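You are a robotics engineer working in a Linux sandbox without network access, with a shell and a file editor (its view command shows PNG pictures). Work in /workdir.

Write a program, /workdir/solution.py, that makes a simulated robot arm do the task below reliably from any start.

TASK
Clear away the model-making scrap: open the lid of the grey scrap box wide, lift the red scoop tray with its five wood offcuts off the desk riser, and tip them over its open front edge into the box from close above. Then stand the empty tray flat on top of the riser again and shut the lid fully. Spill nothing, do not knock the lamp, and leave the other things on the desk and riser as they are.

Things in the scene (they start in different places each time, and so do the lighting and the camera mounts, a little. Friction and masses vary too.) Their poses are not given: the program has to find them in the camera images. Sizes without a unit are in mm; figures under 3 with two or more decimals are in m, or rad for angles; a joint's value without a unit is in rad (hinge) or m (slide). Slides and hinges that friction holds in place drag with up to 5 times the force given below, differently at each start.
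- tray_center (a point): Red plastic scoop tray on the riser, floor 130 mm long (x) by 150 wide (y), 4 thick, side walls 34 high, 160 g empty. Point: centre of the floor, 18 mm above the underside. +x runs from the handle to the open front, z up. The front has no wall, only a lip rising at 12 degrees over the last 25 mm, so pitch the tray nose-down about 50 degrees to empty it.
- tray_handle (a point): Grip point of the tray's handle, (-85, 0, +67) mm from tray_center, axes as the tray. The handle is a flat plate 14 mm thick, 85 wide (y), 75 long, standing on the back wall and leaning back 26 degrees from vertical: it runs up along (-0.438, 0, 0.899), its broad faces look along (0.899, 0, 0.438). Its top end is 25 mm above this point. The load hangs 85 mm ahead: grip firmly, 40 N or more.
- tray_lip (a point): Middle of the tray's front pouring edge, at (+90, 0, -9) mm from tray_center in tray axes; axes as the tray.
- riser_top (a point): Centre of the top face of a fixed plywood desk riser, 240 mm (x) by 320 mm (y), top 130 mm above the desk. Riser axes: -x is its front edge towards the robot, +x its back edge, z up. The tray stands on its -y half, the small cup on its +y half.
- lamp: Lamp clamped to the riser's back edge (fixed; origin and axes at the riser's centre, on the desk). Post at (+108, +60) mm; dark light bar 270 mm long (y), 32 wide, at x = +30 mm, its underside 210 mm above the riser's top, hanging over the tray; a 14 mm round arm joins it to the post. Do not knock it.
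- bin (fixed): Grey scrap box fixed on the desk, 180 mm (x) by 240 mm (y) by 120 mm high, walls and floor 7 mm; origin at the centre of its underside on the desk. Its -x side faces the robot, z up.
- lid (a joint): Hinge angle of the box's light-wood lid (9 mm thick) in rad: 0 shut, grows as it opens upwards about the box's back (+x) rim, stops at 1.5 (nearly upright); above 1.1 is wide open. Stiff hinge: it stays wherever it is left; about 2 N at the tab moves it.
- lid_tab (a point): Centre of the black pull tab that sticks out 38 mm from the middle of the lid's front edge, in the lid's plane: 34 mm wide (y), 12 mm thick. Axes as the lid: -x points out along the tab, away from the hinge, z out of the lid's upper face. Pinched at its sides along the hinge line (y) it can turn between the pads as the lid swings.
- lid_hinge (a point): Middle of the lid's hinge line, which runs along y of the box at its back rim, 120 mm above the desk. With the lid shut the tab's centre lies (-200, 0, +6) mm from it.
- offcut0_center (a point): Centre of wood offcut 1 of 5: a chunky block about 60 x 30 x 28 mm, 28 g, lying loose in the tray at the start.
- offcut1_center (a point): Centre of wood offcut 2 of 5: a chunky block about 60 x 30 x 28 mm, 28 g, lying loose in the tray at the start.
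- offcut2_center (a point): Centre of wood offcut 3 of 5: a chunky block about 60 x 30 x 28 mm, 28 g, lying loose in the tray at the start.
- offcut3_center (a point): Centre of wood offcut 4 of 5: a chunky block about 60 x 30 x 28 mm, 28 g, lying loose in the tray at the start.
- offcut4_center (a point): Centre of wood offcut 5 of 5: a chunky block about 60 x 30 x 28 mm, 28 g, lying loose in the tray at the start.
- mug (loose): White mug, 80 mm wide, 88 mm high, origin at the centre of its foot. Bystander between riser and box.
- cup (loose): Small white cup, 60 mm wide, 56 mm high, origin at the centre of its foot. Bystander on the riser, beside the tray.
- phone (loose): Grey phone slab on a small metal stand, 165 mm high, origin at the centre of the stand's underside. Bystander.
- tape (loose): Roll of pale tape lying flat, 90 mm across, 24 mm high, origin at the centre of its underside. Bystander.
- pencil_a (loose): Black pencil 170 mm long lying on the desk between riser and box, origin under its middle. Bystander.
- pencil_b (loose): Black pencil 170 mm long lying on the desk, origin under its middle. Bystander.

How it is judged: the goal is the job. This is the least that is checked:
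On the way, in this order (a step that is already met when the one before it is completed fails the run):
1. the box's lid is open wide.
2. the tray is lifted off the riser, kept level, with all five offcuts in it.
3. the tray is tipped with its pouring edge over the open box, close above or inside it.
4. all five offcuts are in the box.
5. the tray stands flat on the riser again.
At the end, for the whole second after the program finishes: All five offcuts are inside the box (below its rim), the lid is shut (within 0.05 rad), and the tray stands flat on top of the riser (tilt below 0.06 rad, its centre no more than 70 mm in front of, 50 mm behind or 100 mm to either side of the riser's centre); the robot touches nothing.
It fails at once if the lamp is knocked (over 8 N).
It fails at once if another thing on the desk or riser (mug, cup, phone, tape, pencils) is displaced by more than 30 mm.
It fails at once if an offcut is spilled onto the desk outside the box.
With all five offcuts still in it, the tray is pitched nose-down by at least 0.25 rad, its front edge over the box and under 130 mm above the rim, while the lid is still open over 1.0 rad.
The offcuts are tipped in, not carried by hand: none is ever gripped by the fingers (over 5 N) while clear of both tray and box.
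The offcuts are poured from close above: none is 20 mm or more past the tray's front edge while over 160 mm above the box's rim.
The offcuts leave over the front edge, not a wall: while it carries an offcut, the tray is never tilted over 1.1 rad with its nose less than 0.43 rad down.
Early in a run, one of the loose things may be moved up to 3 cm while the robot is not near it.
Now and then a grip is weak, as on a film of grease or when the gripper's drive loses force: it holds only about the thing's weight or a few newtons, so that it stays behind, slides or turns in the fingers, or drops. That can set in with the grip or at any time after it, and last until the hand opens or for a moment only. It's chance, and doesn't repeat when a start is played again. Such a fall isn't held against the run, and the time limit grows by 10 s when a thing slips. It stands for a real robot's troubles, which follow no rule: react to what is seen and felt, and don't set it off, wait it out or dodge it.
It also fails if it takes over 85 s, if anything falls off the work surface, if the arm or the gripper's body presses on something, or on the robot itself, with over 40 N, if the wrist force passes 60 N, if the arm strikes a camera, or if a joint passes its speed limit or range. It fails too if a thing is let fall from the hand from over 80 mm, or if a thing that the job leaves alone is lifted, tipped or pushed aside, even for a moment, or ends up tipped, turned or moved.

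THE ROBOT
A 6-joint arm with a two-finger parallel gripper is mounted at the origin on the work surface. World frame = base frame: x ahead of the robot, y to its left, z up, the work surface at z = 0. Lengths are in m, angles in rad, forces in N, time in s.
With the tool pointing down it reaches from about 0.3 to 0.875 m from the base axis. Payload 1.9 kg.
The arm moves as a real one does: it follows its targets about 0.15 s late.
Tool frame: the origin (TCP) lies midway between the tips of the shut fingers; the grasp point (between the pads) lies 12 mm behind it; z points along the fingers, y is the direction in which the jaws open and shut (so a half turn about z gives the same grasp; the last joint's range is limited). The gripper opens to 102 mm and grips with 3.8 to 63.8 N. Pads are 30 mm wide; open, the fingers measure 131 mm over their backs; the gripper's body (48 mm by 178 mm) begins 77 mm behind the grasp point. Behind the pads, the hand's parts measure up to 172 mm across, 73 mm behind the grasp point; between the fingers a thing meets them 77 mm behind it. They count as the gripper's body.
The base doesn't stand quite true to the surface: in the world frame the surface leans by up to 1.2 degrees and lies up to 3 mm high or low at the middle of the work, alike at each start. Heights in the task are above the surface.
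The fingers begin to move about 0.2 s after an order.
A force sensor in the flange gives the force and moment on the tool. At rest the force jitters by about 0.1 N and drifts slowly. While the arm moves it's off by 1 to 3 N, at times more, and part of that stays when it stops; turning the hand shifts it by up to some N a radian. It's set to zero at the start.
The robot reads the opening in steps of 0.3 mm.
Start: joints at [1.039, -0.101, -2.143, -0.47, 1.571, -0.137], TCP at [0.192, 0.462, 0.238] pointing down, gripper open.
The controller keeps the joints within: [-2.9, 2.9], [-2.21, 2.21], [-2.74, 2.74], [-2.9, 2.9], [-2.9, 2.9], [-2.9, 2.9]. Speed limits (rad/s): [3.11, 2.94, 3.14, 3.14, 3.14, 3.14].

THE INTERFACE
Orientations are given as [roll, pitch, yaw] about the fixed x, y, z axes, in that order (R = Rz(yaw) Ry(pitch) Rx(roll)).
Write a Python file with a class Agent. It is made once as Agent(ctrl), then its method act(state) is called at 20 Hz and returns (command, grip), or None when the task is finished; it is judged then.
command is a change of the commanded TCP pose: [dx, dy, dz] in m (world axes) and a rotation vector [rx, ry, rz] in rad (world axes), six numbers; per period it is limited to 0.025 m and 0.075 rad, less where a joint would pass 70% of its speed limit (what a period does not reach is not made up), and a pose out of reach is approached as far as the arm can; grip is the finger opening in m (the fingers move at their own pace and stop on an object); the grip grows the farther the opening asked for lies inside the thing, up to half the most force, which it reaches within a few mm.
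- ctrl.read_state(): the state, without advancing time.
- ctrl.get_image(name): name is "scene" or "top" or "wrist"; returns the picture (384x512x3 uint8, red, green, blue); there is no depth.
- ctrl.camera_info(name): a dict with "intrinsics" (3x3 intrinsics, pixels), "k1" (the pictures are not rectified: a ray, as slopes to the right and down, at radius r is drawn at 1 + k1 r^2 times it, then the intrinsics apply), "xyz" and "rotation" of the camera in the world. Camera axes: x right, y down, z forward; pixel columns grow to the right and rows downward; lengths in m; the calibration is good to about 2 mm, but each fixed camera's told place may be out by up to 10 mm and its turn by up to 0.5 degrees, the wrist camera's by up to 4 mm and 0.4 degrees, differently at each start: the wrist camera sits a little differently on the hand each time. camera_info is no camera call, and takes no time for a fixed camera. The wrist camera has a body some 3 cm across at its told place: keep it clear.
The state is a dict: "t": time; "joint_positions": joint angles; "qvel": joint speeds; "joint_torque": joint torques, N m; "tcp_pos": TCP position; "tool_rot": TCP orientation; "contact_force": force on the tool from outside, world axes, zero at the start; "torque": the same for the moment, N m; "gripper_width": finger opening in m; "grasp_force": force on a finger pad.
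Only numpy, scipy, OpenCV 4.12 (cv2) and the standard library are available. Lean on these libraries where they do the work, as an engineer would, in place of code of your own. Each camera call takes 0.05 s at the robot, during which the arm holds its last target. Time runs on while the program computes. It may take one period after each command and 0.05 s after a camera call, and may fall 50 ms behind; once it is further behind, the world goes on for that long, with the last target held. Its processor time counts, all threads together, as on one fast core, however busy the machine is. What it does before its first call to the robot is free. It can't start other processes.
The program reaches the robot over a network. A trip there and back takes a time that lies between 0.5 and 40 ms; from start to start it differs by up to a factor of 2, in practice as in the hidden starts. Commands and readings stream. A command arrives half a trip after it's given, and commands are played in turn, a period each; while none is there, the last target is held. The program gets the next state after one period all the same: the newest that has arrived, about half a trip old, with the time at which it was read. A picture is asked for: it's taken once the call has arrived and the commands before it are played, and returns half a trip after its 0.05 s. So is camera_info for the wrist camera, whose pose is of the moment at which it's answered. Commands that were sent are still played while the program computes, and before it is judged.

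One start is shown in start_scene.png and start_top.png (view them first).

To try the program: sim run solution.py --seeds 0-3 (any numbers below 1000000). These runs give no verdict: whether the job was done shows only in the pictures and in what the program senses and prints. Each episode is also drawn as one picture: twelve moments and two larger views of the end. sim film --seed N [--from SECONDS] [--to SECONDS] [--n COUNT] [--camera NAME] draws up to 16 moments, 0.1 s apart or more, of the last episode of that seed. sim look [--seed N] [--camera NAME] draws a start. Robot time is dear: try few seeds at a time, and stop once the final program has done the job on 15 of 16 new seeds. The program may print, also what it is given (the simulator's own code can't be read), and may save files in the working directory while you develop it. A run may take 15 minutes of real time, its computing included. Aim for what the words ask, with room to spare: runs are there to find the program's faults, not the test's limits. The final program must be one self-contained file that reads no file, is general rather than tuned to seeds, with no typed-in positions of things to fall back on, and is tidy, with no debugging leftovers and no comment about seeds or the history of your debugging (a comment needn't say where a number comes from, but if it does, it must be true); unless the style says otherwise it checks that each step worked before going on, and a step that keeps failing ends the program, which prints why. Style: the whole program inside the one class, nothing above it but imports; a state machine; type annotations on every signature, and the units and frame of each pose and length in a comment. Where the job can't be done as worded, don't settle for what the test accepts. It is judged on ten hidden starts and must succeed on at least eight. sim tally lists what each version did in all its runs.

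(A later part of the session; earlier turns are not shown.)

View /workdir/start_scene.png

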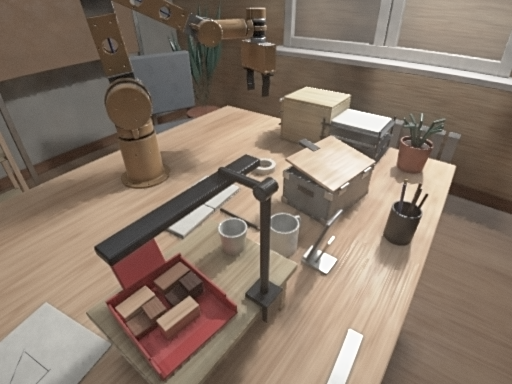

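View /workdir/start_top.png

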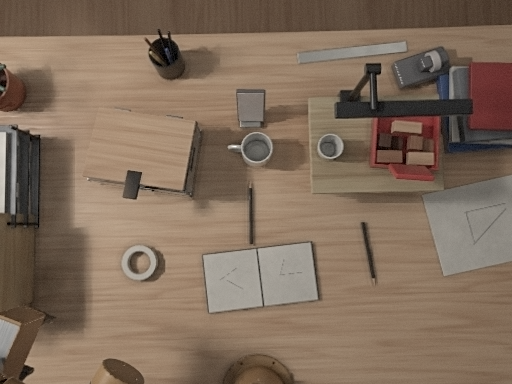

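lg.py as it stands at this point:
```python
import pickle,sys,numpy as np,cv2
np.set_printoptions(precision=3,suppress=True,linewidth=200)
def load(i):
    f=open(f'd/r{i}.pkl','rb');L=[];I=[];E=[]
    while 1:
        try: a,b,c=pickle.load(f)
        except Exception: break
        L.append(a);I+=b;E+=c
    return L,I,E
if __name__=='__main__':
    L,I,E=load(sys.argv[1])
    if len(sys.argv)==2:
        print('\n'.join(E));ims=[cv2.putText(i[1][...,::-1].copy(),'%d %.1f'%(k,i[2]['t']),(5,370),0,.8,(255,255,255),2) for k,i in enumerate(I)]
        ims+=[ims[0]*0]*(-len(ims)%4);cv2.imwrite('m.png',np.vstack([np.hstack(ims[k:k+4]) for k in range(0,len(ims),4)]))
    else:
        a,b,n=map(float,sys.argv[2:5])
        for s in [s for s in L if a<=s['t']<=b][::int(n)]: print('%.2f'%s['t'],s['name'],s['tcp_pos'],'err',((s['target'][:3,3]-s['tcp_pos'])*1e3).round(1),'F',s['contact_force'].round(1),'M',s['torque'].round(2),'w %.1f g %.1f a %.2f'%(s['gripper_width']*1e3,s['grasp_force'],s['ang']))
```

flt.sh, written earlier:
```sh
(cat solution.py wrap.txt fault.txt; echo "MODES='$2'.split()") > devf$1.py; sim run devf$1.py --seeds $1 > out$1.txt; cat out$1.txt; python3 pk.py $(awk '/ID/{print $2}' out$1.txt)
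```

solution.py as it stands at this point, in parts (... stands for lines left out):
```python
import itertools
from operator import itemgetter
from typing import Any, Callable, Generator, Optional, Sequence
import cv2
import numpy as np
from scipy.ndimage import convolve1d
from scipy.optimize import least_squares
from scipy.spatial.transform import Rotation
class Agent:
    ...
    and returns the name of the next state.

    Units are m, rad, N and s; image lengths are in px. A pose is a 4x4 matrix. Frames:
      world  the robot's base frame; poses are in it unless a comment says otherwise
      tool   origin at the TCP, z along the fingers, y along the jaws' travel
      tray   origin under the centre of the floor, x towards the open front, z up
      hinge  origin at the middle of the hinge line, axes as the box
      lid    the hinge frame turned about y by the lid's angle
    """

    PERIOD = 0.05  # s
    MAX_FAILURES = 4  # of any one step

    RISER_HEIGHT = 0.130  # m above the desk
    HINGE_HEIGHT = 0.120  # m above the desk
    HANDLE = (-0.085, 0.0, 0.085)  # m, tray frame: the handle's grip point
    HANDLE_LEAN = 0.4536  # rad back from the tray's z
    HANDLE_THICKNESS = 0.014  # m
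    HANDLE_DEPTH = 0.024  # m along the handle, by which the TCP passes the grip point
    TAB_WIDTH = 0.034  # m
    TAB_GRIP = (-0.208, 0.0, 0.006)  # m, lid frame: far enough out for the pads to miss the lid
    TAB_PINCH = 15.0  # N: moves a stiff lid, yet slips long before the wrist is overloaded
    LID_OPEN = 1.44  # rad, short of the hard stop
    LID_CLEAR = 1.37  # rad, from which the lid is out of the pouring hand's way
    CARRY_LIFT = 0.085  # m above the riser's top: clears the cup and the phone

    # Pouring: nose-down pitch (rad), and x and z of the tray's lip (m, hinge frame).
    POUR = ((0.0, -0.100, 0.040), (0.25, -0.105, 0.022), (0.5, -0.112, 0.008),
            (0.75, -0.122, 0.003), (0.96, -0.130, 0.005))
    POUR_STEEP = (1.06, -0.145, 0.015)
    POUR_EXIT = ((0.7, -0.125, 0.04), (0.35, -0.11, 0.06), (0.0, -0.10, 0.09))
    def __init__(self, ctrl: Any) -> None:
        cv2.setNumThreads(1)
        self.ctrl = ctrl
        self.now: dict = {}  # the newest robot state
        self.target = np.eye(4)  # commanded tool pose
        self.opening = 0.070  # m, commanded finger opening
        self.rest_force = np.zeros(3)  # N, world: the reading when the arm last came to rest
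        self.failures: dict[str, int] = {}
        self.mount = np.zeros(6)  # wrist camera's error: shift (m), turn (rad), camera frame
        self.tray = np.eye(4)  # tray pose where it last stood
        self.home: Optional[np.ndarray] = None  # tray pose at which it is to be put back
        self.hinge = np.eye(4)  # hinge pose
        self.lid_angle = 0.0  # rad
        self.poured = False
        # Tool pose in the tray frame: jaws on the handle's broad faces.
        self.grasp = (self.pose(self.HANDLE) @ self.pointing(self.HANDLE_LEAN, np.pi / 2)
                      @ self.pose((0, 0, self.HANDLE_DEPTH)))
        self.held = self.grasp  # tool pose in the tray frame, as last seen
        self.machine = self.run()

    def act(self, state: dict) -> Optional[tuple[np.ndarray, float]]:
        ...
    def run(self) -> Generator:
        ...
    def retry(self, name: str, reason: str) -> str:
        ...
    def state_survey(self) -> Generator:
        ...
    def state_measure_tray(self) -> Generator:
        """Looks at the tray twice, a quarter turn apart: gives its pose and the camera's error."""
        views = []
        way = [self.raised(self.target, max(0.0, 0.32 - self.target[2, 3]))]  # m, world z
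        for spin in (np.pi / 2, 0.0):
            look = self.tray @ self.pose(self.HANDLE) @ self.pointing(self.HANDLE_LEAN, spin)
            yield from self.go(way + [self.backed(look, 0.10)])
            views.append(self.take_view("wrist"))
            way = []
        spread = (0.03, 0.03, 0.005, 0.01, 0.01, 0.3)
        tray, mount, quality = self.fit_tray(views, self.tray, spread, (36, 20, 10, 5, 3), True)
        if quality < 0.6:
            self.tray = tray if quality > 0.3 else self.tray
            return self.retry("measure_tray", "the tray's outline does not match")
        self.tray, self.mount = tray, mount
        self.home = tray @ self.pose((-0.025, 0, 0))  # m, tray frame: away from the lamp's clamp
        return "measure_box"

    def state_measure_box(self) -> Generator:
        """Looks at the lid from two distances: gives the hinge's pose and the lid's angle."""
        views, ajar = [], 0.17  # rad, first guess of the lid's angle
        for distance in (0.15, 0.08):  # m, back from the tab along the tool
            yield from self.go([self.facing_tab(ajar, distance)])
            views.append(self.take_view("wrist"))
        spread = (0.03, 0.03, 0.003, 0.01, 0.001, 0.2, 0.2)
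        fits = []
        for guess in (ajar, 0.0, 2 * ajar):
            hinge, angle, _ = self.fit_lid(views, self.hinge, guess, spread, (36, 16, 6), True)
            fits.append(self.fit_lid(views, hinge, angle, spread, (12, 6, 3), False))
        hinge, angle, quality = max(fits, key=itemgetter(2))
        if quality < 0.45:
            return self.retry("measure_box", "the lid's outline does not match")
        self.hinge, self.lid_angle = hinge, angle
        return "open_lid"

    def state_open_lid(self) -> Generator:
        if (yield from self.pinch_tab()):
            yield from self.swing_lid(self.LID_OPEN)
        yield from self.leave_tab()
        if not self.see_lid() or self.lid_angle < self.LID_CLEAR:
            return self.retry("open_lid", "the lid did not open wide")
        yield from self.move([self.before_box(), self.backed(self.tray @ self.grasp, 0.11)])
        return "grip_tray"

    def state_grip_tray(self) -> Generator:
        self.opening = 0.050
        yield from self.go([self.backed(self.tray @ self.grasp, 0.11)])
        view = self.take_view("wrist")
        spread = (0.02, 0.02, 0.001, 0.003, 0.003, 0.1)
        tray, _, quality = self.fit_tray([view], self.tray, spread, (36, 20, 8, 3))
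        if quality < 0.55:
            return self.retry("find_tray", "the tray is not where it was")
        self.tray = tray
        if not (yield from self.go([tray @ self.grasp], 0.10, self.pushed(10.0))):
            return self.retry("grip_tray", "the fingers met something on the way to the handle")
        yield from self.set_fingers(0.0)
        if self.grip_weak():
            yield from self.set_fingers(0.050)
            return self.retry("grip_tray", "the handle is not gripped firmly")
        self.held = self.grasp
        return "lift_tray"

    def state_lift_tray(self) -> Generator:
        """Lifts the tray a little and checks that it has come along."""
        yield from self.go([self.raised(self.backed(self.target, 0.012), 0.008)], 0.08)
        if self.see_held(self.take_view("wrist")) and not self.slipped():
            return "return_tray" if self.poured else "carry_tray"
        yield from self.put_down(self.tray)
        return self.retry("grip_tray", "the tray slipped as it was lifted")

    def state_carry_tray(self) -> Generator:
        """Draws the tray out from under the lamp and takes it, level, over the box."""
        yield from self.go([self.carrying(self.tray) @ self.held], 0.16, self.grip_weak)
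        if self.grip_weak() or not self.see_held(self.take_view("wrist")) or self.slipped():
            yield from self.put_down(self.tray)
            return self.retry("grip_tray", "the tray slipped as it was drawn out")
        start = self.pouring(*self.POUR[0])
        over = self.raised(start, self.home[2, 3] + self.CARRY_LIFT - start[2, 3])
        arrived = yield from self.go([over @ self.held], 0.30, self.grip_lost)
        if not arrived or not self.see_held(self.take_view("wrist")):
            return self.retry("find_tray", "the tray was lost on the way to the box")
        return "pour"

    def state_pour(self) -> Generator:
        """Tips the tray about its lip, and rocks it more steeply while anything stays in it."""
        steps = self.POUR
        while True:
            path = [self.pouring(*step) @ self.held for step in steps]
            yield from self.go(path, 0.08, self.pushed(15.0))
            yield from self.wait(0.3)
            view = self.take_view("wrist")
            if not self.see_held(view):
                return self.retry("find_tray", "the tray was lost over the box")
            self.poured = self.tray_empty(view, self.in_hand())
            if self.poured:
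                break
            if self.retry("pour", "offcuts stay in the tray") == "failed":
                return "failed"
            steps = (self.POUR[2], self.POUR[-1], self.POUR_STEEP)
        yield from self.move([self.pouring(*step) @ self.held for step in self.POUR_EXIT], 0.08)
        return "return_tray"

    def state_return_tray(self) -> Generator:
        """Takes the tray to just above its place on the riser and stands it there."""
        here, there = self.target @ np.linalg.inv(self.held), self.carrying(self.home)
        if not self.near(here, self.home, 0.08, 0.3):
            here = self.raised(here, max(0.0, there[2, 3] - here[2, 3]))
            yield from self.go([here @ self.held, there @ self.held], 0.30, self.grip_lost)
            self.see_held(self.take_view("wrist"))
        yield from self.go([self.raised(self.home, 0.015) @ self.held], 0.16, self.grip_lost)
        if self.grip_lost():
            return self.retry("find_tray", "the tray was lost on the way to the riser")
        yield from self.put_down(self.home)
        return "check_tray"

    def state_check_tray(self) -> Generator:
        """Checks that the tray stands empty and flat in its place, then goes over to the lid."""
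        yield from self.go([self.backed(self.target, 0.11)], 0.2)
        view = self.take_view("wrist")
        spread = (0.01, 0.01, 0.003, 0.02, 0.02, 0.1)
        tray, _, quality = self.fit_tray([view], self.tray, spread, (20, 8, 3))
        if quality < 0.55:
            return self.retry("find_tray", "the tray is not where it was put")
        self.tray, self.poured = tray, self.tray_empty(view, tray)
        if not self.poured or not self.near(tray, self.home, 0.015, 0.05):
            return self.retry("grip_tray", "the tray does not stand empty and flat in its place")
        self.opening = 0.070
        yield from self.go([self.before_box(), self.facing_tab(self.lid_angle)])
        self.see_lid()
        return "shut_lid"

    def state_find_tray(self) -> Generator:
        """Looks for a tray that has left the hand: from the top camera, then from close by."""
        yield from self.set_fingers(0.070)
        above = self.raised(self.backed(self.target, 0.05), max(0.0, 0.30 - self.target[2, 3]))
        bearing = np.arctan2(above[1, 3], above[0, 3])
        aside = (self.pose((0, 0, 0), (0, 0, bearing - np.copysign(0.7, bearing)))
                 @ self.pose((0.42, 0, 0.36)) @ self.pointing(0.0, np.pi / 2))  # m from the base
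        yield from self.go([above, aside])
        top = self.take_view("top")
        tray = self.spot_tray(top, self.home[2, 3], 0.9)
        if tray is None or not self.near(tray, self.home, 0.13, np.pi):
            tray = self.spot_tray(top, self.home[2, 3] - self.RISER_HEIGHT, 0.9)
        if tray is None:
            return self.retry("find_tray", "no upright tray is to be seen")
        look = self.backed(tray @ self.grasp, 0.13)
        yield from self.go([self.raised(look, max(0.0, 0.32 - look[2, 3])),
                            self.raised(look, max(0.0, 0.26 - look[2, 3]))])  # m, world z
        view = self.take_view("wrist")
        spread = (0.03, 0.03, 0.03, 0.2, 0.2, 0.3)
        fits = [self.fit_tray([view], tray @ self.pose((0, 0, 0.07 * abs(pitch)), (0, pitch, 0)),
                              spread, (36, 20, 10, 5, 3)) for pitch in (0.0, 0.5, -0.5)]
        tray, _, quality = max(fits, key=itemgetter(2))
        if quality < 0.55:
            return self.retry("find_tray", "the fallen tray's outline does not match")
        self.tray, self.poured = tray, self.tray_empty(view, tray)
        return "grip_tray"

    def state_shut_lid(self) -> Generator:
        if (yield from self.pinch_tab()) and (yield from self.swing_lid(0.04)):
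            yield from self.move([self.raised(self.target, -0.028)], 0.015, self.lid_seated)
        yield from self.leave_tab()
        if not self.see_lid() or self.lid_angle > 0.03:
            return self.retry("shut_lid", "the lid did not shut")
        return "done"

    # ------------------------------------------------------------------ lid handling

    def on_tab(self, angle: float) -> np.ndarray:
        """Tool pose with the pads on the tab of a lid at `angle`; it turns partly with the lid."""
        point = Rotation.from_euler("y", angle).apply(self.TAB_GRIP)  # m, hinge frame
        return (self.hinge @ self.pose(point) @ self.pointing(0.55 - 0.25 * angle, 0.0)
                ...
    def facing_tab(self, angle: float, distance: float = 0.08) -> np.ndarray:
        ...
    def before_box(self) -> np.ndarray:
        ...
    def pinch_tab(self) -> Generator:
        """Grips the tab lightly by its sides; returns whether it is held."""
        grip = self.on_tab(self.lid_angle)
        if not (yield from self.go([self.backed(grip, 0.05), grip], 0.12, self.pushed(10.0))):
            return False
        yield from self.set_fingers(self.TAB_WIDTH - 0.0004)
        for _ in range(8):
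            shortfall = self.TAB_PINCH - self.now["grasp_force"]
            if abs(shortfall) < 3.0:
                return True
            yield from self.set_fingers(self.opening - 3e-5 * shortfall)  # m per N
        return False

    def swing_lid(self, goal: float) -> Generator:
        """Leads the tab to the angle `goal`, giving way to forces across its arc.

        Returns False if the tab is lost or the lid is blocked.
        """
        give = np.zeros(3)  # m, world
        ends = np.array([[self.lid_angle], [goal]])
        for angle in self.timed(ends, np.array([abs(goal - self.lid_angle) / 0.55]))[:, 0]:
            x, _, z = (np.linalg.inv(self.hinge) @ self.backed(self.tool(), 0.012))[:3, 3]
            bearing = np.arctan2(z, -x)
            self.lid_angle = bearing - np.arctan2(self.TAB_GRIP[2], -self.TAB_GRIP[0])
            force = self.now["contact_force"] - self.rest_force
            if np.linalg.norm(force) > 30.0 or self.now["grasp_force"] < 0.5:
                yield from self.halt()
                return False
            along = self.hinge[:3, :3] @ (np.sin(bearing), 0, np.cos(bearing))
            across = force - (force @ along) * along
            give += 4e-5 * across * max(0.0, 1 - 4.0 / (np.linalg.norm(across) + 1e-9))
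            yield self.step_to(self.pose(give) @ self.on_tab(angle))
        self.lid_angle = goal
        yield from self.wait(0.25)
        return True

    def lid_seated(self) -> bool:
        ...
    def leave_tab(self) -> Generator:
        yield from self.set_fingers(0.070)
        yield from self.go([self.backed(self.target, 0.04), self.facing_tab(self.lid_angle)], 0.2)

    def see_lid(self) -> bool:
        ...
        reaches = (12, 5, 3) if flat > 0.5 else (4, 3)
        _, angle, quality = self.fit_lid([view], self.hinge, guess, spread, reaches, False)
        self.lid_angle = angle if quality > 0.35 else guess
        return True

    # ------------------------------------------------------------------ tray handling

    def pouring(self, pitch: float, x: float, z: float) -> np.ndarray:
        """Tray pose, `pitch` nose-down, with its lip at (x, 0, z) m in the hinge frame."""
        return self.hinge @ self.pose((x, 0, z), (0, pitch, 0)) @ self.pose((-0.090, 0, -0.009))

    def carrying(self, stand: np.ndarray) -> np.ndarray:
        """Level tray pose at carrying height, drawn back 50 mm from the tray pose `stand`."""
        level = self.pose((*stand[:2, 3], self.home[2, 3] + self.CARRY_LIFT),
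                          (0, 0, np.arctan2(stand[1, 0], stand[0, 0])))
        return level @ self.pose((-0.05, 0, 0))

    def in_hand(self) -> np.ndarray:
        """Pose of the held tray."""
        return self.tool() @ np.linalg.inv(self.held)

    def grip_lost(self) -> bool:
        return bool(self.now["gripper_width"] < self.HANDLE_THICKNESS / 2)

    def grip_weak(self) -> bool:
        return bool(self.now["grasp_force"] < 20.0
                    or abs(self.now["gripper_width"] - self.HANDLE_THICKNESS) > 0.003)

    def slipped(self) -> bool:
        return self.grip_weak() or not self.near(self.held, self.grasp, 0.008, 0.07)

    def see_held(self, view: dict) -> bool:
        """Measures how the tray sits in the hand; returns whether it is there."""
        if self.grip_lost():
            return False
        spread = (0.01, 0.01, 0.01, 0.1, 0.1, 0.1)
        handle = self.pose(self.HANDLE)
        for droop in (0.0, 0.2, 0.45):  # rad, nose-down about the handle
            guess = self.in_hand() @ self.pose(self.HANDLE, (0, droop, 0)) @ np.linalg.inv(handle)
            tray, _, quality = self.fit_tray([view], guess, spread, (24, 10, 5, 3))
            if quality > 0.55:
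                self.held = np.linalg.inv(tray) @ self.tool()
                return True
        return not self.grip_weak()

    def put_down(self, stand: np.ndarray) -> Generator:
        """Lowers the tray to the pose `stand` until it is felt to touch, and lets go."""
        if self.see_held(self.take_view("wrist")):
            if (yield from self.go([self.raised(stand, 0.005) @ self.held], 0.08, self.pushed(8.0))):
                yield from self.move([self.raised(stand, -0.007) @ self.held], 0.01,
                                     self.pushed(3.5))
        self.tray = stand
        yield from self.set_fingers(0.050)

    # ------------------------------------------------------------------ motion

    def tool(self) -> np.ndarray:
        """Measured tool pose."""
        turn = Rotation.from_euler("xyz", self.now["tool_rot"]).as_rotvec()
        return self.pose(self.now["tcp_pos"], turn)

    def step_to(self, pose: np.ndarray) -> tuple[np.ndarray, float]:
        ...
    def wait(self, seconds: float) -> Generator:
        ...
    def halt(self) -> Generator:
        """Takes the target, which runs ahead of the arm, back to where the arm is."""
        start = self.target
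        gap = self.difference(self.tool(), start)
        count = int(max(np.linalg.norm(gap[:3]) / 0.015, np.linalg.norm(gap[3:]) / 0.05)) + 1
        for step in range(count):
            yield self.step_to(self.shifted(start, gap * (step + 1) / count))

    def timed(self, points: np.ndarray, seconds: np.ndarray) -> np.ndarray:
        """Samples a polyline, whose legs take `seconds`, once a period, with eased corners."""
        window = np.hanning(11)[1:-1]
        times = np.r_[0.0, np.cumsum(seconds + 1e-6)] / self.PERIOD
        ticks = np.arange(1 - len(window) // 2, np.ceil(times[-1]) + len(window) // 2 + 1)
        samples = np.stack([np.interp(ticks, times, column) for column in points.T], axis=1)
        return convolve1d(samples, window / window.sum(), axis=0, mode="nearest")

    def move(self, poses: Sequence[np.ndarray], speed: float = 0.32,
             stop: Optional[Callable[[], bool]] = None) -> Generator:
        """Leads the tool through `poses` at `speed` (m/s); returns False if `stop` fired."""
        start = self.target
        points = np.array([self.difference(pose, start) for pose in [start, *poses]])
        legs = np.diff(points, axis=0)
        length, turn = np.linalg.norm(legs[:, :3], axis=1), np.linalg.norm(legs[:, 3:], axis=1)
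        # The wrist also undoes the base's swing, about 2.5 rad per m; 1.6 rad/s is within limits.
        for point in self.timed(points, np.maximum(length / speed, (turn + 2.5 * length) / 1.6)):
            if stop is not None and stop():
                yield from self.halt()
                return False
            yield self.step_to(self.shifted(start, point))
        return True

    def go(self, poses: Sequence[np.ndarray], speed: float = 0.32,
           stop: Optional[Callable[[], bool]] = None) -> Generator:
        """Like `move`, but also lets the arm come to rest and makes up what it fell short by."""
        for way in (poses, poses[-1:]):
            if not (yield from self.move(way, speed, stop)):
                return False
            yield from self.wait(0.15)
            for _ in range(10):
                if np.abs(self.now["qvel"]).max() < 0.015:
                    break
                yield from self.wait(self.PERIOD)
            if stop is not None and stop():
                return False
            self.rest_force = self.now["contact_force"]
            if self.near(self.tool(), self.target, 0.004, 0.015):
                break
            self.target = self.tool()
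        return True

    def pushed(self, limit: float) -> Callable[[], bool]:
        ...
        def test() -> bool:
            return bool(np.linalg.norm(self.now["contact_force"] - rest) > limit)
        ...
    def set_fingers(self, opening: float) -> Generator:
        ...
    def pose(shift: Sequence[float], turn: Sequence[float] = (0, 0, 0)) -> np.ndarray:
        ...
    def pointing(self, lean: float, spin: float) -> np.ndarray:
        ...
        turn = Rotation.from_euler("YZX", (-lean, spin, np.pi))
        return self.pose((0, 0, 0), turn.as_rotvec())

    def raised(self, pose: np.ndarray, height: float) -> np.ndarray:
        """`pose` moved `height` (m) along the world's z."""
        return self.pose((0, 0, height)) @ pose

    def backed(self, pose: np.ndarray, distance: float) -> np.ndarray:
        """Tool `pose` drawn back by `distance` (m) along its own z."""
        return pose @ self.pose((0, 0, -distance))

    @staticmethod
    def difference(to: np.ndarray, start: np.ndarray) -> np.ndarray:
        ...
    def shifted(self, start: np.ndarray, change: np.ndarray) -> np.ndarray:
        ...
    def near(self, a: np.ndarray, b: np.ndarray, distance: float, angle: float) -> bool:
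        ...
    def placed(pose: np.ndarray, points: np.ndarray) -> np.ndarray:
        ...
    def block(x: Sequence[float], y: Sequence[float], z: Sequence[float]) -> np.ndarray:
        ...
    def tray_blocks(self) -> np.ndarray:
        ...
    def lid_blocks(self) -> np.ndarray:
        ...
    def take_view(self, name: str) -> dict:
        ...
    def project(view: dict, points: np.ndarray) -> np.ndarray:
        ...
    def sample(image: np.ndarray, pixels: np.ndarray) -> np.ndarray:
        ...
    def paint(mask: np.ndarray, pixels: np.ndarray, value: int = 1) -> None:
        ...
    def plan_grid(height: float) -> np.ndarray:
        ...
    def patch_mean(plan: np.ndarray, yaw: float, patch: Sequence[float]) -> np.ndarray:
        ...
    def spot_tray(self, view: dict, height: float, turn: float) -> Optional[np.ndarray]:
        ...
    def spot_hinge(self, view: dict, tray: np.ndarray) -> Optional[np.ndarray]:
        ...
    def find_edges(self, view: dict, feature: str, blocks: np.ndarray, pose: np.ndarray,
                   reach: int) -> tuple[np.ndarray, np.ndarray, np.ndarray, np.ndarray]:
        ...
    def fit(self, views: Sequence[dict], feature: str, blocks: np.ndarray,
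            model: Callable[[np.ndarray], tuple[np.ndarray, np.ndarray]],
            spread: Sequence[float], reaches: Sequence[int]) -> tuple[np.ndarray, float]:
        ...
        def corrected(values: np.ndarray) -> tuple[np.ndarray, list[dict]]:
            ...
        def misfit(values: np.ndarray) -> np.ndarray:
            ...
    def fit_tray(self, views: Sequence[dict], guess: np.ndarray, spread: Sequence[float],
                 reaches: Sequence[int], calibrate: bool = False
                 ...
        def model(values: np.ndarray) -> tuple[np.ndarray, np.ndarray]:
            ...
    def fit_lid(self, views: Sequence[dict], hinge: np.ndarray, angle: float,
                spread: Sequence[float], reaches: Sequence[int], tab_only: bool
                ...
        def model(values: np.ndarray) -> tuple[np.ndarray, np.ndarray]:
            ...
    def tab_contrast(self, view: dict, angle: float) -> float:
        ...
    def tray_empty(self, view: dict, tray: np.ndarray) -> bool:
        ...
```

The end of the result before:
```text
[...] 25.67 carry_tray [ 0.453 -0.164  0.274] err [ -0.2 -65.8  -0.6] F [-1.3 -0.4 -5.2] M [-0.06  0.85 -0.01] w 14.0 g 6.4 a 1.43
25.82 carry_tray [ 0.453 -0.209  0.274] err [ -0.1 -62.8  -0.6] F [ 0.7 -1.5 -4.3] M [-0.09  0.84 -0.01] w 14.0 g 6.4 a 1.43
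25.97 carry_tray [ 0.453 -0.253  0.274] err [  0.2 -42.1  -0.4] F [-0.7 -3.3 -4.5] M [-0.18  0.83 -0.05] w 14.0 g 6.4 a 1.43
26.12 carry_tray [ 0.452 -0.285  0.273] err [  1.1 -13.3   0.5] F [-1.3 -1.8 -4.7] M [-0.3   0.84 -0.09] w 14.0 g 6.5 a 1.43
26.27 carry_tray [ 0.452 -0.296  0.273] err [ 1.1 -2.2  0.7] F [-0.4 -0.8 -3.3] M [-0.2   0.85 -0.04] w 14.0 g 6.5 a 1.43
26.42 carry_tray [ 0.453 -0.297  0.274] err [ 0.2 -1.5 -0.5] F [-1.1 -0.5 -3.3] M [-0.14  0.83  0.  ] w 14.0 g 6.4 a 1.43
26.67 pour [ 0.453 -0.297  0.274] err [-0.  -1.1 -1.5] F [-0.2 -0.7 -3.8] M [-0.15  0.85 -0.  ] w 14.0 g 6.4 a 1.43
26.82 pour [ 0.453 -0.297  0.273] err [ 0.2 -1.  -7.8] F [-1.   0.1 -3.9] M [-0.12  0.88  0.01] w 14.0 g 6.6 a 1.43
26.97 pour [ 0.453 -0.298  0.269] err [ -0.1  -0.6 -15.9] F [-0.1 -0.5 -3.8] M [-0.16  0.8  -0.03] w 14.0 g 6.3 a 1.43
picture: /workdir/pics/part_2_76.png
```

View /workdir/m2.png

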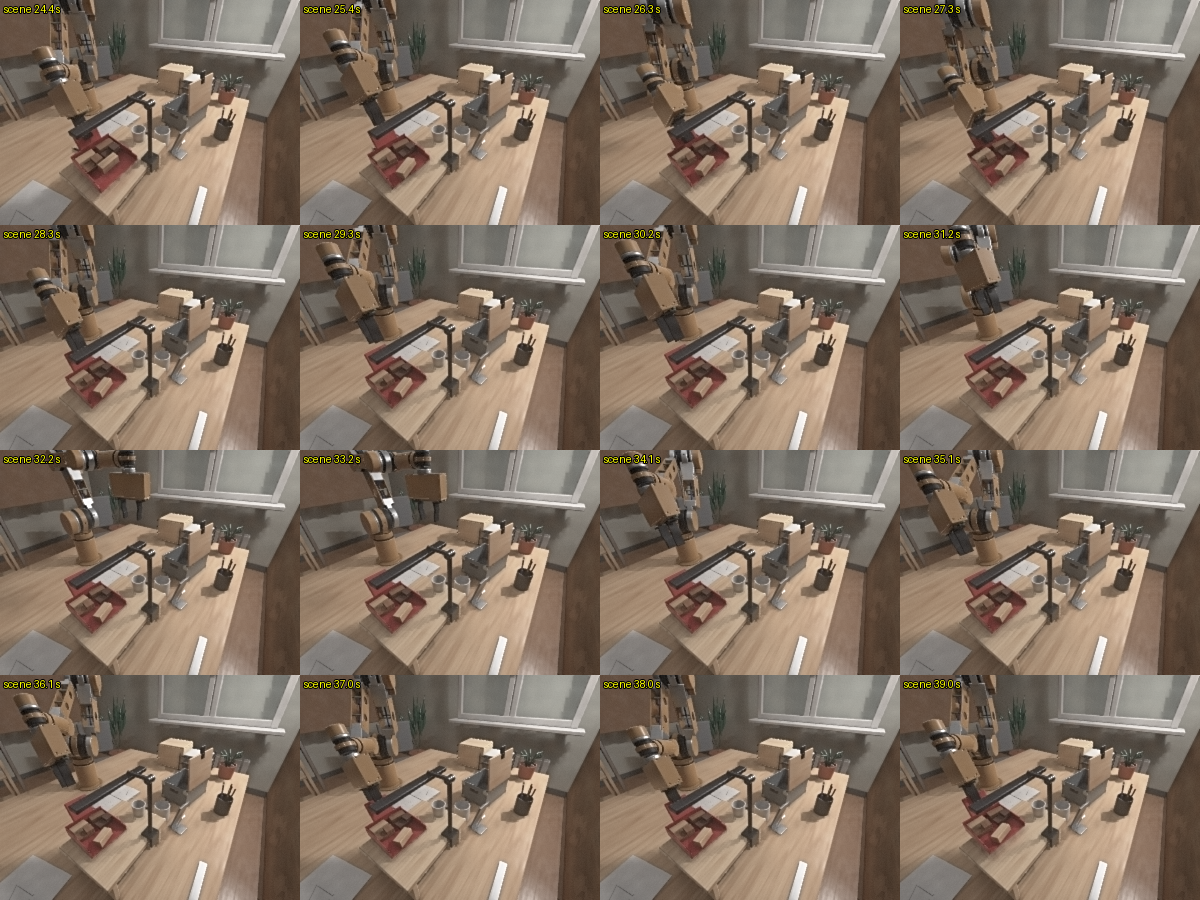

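```bash
cd /workdir; python3 - <<'E'
s=open('solution.py').read()
def rep(a,b):
    global s
    assert a in s,a
    s=s.replace(a,b)
def sub(a,b,new):
    global s
    i=s.index(a);j=s.index(b,i);s=s[:i]+new+s[j:]
rep("TAB_PINCH = 15.0","TAB_PINCH = 18.0");rep("self.TAB_WIDTH - 0.0004","self.TAB_WIDTH - 0.0005");rep("for _ in range(8):","for _ in range(4):");rep("norm(force) > 30.0","norm(force) > 35.0")
rep("""            hinge, angle, _ = self.fit_lid(views, self.hinge, guess, spread, (36, 16, 6), True)
            fits.append(self.fit_lid(views, hinge, angle, spread, (12, 6, 3), False))
""","""            hinge, angle, tab = self.fit_lid(views, self.hinge, guess, spread, (36, 16, 6), True)
            hinge, angle, whole = self.fit_lid(views, hinge, angle, spread, (12, 6, 3), False)
            fits.append((hinge, angle, (tab + 2 * whole) / 3))
""")
rep("if quality < 0.45:","if quality < 0.55:")
rep("""        yield from self.put_down(self.tray)
        return self.retry("grip_tray", "the tray slipped as it was lifted")""","""        yield from self.put_down(self.tray)
        return self.retry("find_tray", "the tray slipped as it was lifted")""")
sub("        yield from self.go([self.carrying(self.tray)","        start = self.pouring",'''        path = [self.lifted(), self.carrying(self.tray)]
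        yield from self.go([tray @ self.held for tray in path], 0.16, self.grip_weak)
        if not self.see_held(self.take_view("wrist")) or self.slipped():
            below = self.tray.copy()
            below[:2, 3] = self.in_hand()[:2, 3]
            yield from self.put_down(below)
            return self.retry("find_tray", "the tray slipped as it was drawn out")
''')
sub("        here, there =","            self.see_held(",'''        if not self.near(self.in_hand(), self.home, 0.08, 0.3):
            path = [self.lifted(), self.carrying(self.home)]
            yield from self.go([tray @ self.held for tray in path], 0.30, self.grip_lost)
''')
rep("""        yield from self.go([self.backed(self.target, 0.11)], 0.2)
        view =""","        view =")
sub("    def state_find_tray","    def state_shut_lid",'''    def state_find_tray(self) -> Generator:
        """Looks below the hand for a tray that has left it."""
        if self.opening == 0.0:
            yield from self.let_go()
        view = self.take_view("wrist")
        last = self.backed(self.target, -0.11) @ np.linalg.inv(self.grasp)
        level = self.pose(last[:3, 3], (0, 0, self.heading(last)))
        spread = (0.03, 0.03, 0.03, 0.1, 0.2, 0.2)
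        fits = []
        for fall, pitch in itertools.product((0.0, 0.05, 0.10, 0.16), (0.0, 0.45, 0.9)):  # m, rad
            guess = level @ self.pose((0, 0, -fall), (0, pitch, 0))
            fits.append(self.fit_tray([view], guess, spread, (36, 20, 10, 5, 3)))
        tray, _, quality = max(fits, key=itemgetter(2))
        if quality < 0.6:
            return self.retry("search_tray", "the tray is not to be seen below the hand")
        self.tray, self.poured = tray, self.tray_empty(view, tray)
        return "grip_tray"

    def state_search_tray(self) -> Generator:
        """Swings the arm out of the top camera's view, finds the tray and goes over it."""
        above = self.at_least(self.target, 0.34)
        bearing = np.arctan2(above[1, 3], above[0, 3])
        aside = (self.pose((0, 0, 0), (0, 0, bearing - np.copysign(0.7, bearing)))
                 @ self.pose((0.42, 0, 0.36)) @ self.pointing(0.0, np.pi / 2))  # m from the base
        yield from self.go([above, aside])
        top = self.take_view("top")
        tray = self.spot_tray(top, self.home[2, 3], 0.9)
        if tray is None or not self.near(tray, self.home, 0.13, np.pi):
            tray = self.spot_tray(top, self.home[2, 3] - self.RISER_HEIGHT, 0.9)
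        if tray is None:
            return self.retry("search_tray", "no upright tray is in the top picture")
        look = self.at_least(self.backed(tray @ self.grasp, 0.11), 0.26)
        yield from self.go([self.at_least(look, 0.32), look])
        return "find_tray"

''')
sub("    def carrying","    def in_hand",'''    def carrying(self, stand: np.ndarray) -> np.ndarray:
        """Level tray pose at carrying height over `stand`; on the riser, drawn back from the lamp."""
        if self.near(stand, self.home, 0.10, np.pi):
            stand = self.home @ self.pose((-0.035, 0, 0))  # m, tray frame
        height = self.home[2, 3] + self.CARRY_LIFT  # m, world
        return self.pose((*stand[:2, 3], height), (0, 0, self.heading(stand)))

    def lifted(self) -> np.ndarray:
        """The held tray's target pose, raised to carrying height unless it is under the lamp."""
        tray = self.target @ np.linalg.inv(self.held)
        if self.near(tray, self.home, 0.10, np.pi):
            return tray
        return self.at_least(tray, self.home[2, 3] + self.CARRY_LIFT)

''')
sub("                self.held = np.linalg.inv(tray) @ self.tool()","    # ------------------------------------------------------------------ motion",'''                self.held = np.linalg.inv(tray) @ self.tool()
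                # Where the pads are, across and down the handle (m from the intended TCP).
                _, across, down = (np.linalg.inv(self.grasp) @ self.backed(self.held, 0.012))[:3, 3]
                return bool(abs(across) < 0.012 and down > -0.060)
        return not self.grip_weak()

    def put_down(self, stand: np.ndarray) -> Generator:
        """Lowers the tray to the pose `stand` until it is felt to touch, and lets go."""
        if self.see_held(self.take_view("wrist")):
            above, below = (self.raised(stand, z) @ self.held for z in (0.005, -0.007))
            if (yield from self.go([above], 0.08, self.pushed(8.0))):
                yield from self.move([below], 0.01, self.pushed(3.5))
        self.tray = stand
        yield from self.let_go()

    def let_go(self) -> Generator:
        """Opens the fingers and draws them off the handle."""
        yield from self.set_fingers(0.050)
        yield from self.go([self.backed(self.target, 0.11)], 0.2)

''')
rep("""            yield self.step_to(self.shifted(start, gap * (step + 1) / count))
""","""            yield self.step_to(self.shifted(start, gap * (step + 1) / count))
        yield from self.settle()

    def settle(self) -> Generator:
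        \"\"\"Waits for the arm to come to rest.\"\"\"
        yield from self.wait(0.15)
        for _ in range(12):
            if np.abs(self.now["qvel"]).max() < 0.015:
                break
            yield from self.wait(self.PERIOD)
""")
sub("            yield from self.wait(0.15)\n            for _ in range(10)","            if stop is not None and stop():\n                return False\n            self.rest","            yield from self.settle()\n")
rep("    def backed(",'''    def at_least(self, pose: np.ndarray, height: float) -> np.ndarray:
        """`pose`, raised if need be to `height` (m, world z)."""
        return self.raised(pose, max(0.0, height - pose[2, 3]))

    @staticmethod
    def heading(pose: np.ndarray) -> float:
        """Yaw (rad, world) of a pose that may be pitched about its y."""
        return float(np.arctan2(-pose[0, 1], pose[1, 1]))

    def backed(''')
rep("way = [self.raised(self.target, max(0.0, 0.32 - self.target[2, 3]))]  # m, world z","way = [self.at_least(self.target, 0.32)]")
rep("over = self.raised(start, self.home[2, 3] + self.CARRY_LIFT - start[2, 3])","over = self.carrying(self.pouring(*self.POUR[0]))")
rep("        start = self.pouring(*self.POUR[0])\n","")
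# named lengths
rep("    TAB_WIDTH =","    HANDLE_OPENING = 0.050  # m between the fingers as they pass over the handle\n    STAND_OFF = 0.110  # m back along the tool's z from the grasp: the hand looks from there\n    TAB_OPENING = 0.070  # m between the fingers as they pass over the tab\n    TAB_WIDTH =")
s=s.replace("set_fingers(0.050)","set_fingers(self.HANDLE_OPENING)").replace("self.opening = 0.050","self.opening = self.HANDLE_OPENING").replace("set_fingers(0.070)","set_fingers(self.TAB_OPENING)").replace("self.opening = 0.070","self.opening = self.TAB_OPENING")
s=s.replace("self.backed(self.tray @ self.grasp, 0.11)","self.facing_tray(self.tray)").replace("self.backed(tray @ self.grasp, 0.11)","self.facing_tray(tray)").replace("self.target, -0.11)","self.target, -self.STAND_OFF)").replace("self.target, 0.11)","self.target, self.STAND_OFF)")
rep("    def pouring(",'''    def facing_tray(self, tray: np.ndarray) -> np.ndarray:
        """Tool pose from which the handle of a tray at pose `tray` is approached."""
        return self.backed(tray @ self.grasp, self.STAND_OFF)

    def pouring(''')
rep("""by the lid's angle
""","""by the lid's angle
    In `a @ self.pose(shift, turn)` the shift (m) and turn (rad) are in the frame of `a`. A `spread`
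    is the doubt in a pose, in its own frame: x, y, z (m), then the turns about them (rad).
""")
open('solution.py','w').write(s)
f=open('fault.txt').read()
f=f.replace("'back':","'box':(s.name=='pour' and getattr(s,'low',0),.024,0),'back':").replace("        r=super().act(st)","        if s.on in('box','draw') and st['t']-s.t0>.55: st=dict(st,gripper_width=.0003)\n        r=super().act(st)")
f+='''    def tray_empty(s,*a):
        r=super().tray_empty(*a)
        if 'box' in MODES and 'box' not in s.done and s.name=='pour': s.POUR_EXIT=((.96,-.12,-.03),)
        return r
    def move(s,*a):
        r=yield from super().move(*a)
        if len(s.POUR_EXIT)==1:
            del s.POUR_EXIT;s.low=1;yield from s.wait(.3)
            r=yield from super().move([s.pouring(*k)@s.held for k in s.POUR_EXIT],*a[1:])
        return r
'''
open('fault.txt','w').write(f)
s=open('solution.py').read()
rep("""        yield from self.move([self.pouring(*step) @ self.held for step in self.POUR_EXIT], 0.08)
""","""        path = [self.pouring(*step) @ self.held for step in self.POUR_EXIT]
        if not (yield from self.move(path, 0.08, self.grip_lost)):
            return self.retry("find_tray", "the tray was lost over the box")
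""")
rep("""        \"\"\"A test of whether the force on the tool has changed by over `limit` (N) from now.\"\"\"""","""        \"\"\"A test for a change of over `limit` (N) in the force on the tool, or a lost grip.\"\"\"""")
rep("""            return bool(np.linalg.norm(self.now["contact_force"] - rest) > limit)""","""            change = np.linalg.norm(self.now["contact_force"] - rest)
            return bool(change > limit) or self.grip_lost()""")
open('solution.py','w').write(s)
E
sh flt.sh 76 "draw"; sh flt.sh 44 "box"; sim film --seed 44 --from 29 --to 44 --n 16 --camera scene; cp $(ls -t pics/*|head -1) m2.png; python3 lg.py $(awk '/ID/{print $2}' out44.txt) | sed -n '20,60p'
```

View /workdir/m2.png

```text
seed 76: ran (62.93 s, 0.92 s of it while the program computed)
  peaks (forces smoothed over 0.04 s; joint_speed as a share of its limit): {'wrist_N': 30.29, 'joint_speed': 0.51}
  printed:
    ID 18928_8467
    inject draw 24.5
    Trying again at 27.4 s: the tray slipped as it was drawn out.
seed 76 drawn, picture: /workdir/pics/film_32_76.png
1 run
18928_8467 open_lid@10:13 grip_tray@20:2 lift_tray@23:4 carry_tray@24:5 grip_tray@27:3 lift_tray@31:4 carry_tray@32:5 pour@36:5 return_tray@41:9 check_tray@49:4 shut_lid@52:31
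    lid ['0.154 q 0.72', '0.064 q 0.90', '0.154 q 0.72', '0.068 q 0.90', '0.154 q 0.72', '1.432 q 0.61', '1.435 q 0.49', '-0.016 q 0.76'] trayq ['0.73', '0.93', '0.94', '0.96', '0.65', '0.33', '0.28', '0.85', '0.63', '0.38', '0.86', '0.85', '0.43', '0.85', '0.83', '0.39', '0.84', '0.80', '0.75', '0.76', '0.83', '0.85', '0.96', '0.96'] ['False', 'True', 'True']
seed 44: stopped at 36.31 s: the force at the wrist passed 60 N (36.31 s, 0.95 s of it while the program computed)
  peaks (forces smoothed over 0.04 s; joint_speed as a share of its limit): {'wrist_N': 63.87, 'joint_speed': 0.57}
  printed:
    ID 18972_2180
    inject box 29.9
    Trying again at 30.8 s: the tray was lost over the box.
seed 44 drawn, picture: /workdir/pics/film_33_44.png
1 run
18972_2180 open_lid@8:16 grip_tray@18:4 lift_tray@21:4 carry_tray@22:6 pour@25:8 find_tray@31:3 grip_tray@33:44
    lid ['0.148 q 0.78', '0.095 q 0.92', '0.147 q 0.78', '0.778 q 0.61', '0.670 q 0.46', '1.408 q 0.67'] trayq ['0.80', '0.87', '0.89', '0.76', '0.84', '0.83', '0.80', '0.07', '0.12', '0.08', '0.23', '0.26', '0.17', '0.27', '0.25', '0.54', '0.69', '0.55', '0.38', '0.77'] ['True', 'True']
picture: /workdir/pics/part_3_44.png
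25.47   tray im 9 [ 0.4777 -0.2478  0.2174 -0.0115  0.0057 -0.0704] q 0.83 inhand [ 0.0008  0.0012 -0.     -0.0025  0.0093  0.0033]
25.47 > state_pour
28.84   tray im 10 [ 0.4798 -0.2515  0.1979  0.0489  0.9564 -0.0648] q 0.80 inhand [0.0007 0.0003 0.0003 0.0156 0.0077 0.0104]
28.84   empty True
30.82 > state_find_tray
32.67   tray im 11 [ 0.4814 -0.2559  0.1654 -0.0035 -0.014  -0.0542] q 0.07 inhand [0.0015 0.0036 0.     0.0124 0.0001 0.    ]
32.67   tray im 11 [ 0.486  -0.2529  0.1628  0.0659  0.4576 -0.0973] q 0.12 inhand [0.0015 0.0036 0.     0.0124 0.0001 0.    ]
32.67   tray im 11 [ 0.4576 -0.2637  0.1446  0.0508  0.9997  0.04  ] q 0.08 inhand [0.0015 0.0036 0.     0.0124 0.0001 0.    ]
32.67   tray im 11 [ 0.4927 -0.2583  0.0471 -0.014  -0.6028 -0.0421] q 0.23 inhand [0.0015 0.0036 0.     0.0124 0.0001 0.    ]
32.67   tray im 11 [ 0.5157 -0.258   0.0592 -0.001  -0.1113 -0.1027] q 0.26 inhand [0.0015 0.0036 0.     0.0124 0.0001 0.    ]
32.67   tray im 11 [ 0.5038 -0.2578  0.0804 -0.0225  0.2006 -0.1021] q 0.17 inhand [0.0015 0.0036 0.     0.0124 0.0001 0.    ]
32.67   tray im 11 [ 0.5188 -0.2622  0.0623 -0.1231  0.0473 -0.0896] q 0.27 inhand [0.0015 0.0036 0.     0.0124 0.0001 0.    ]
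32.67   tray im 11 [ 0.5471 -0.2599  0.0856 -0.2551  0.3917 -0.0854] q 0.25 inhand [0.0015 0.0036 0.     0.0124 0.0001 0.    ]
32.67   tray im 11 [ 0.5466 -0.2619  0.082   0.0718  0.5301 -0.1191] q 0.54 inhand [0.0015 0.0036 0.     0.0124 0.0001 0.    ]
32.67   tray im 11 [ 0.5582 -0.2622  0.0679  0.2221  0.0215 -0.0614] q 0.69 inhand [0.0015 0.0036 0.     0.0124 0.0001 0.    ]
32.67   tray im 11 [ 0.5465 -0.2619  0.0822  0.0897  0.5321 -0.1246] q 0.55 inhand [0.0015 0.0036 0.     0.0124 0.0001 0.    ]
32.67   tray im 11 [ 0.5485 -0.252   0.1408  0.4647  0.8348 -0.3195] q 0.38 inhand [0.0015 0.0036 0.     0.0124 0.0001 0.    ]
32.67   empty True
32.67 > state_grip_tray
34.77   tray im 12 [ 0.5761 -0.2655  0.0619  0.1147  0.2994 -0.0444] q 0.77 inhand [0.0015 0.0036 0.     0.0124 0.0001 0.    ]
```

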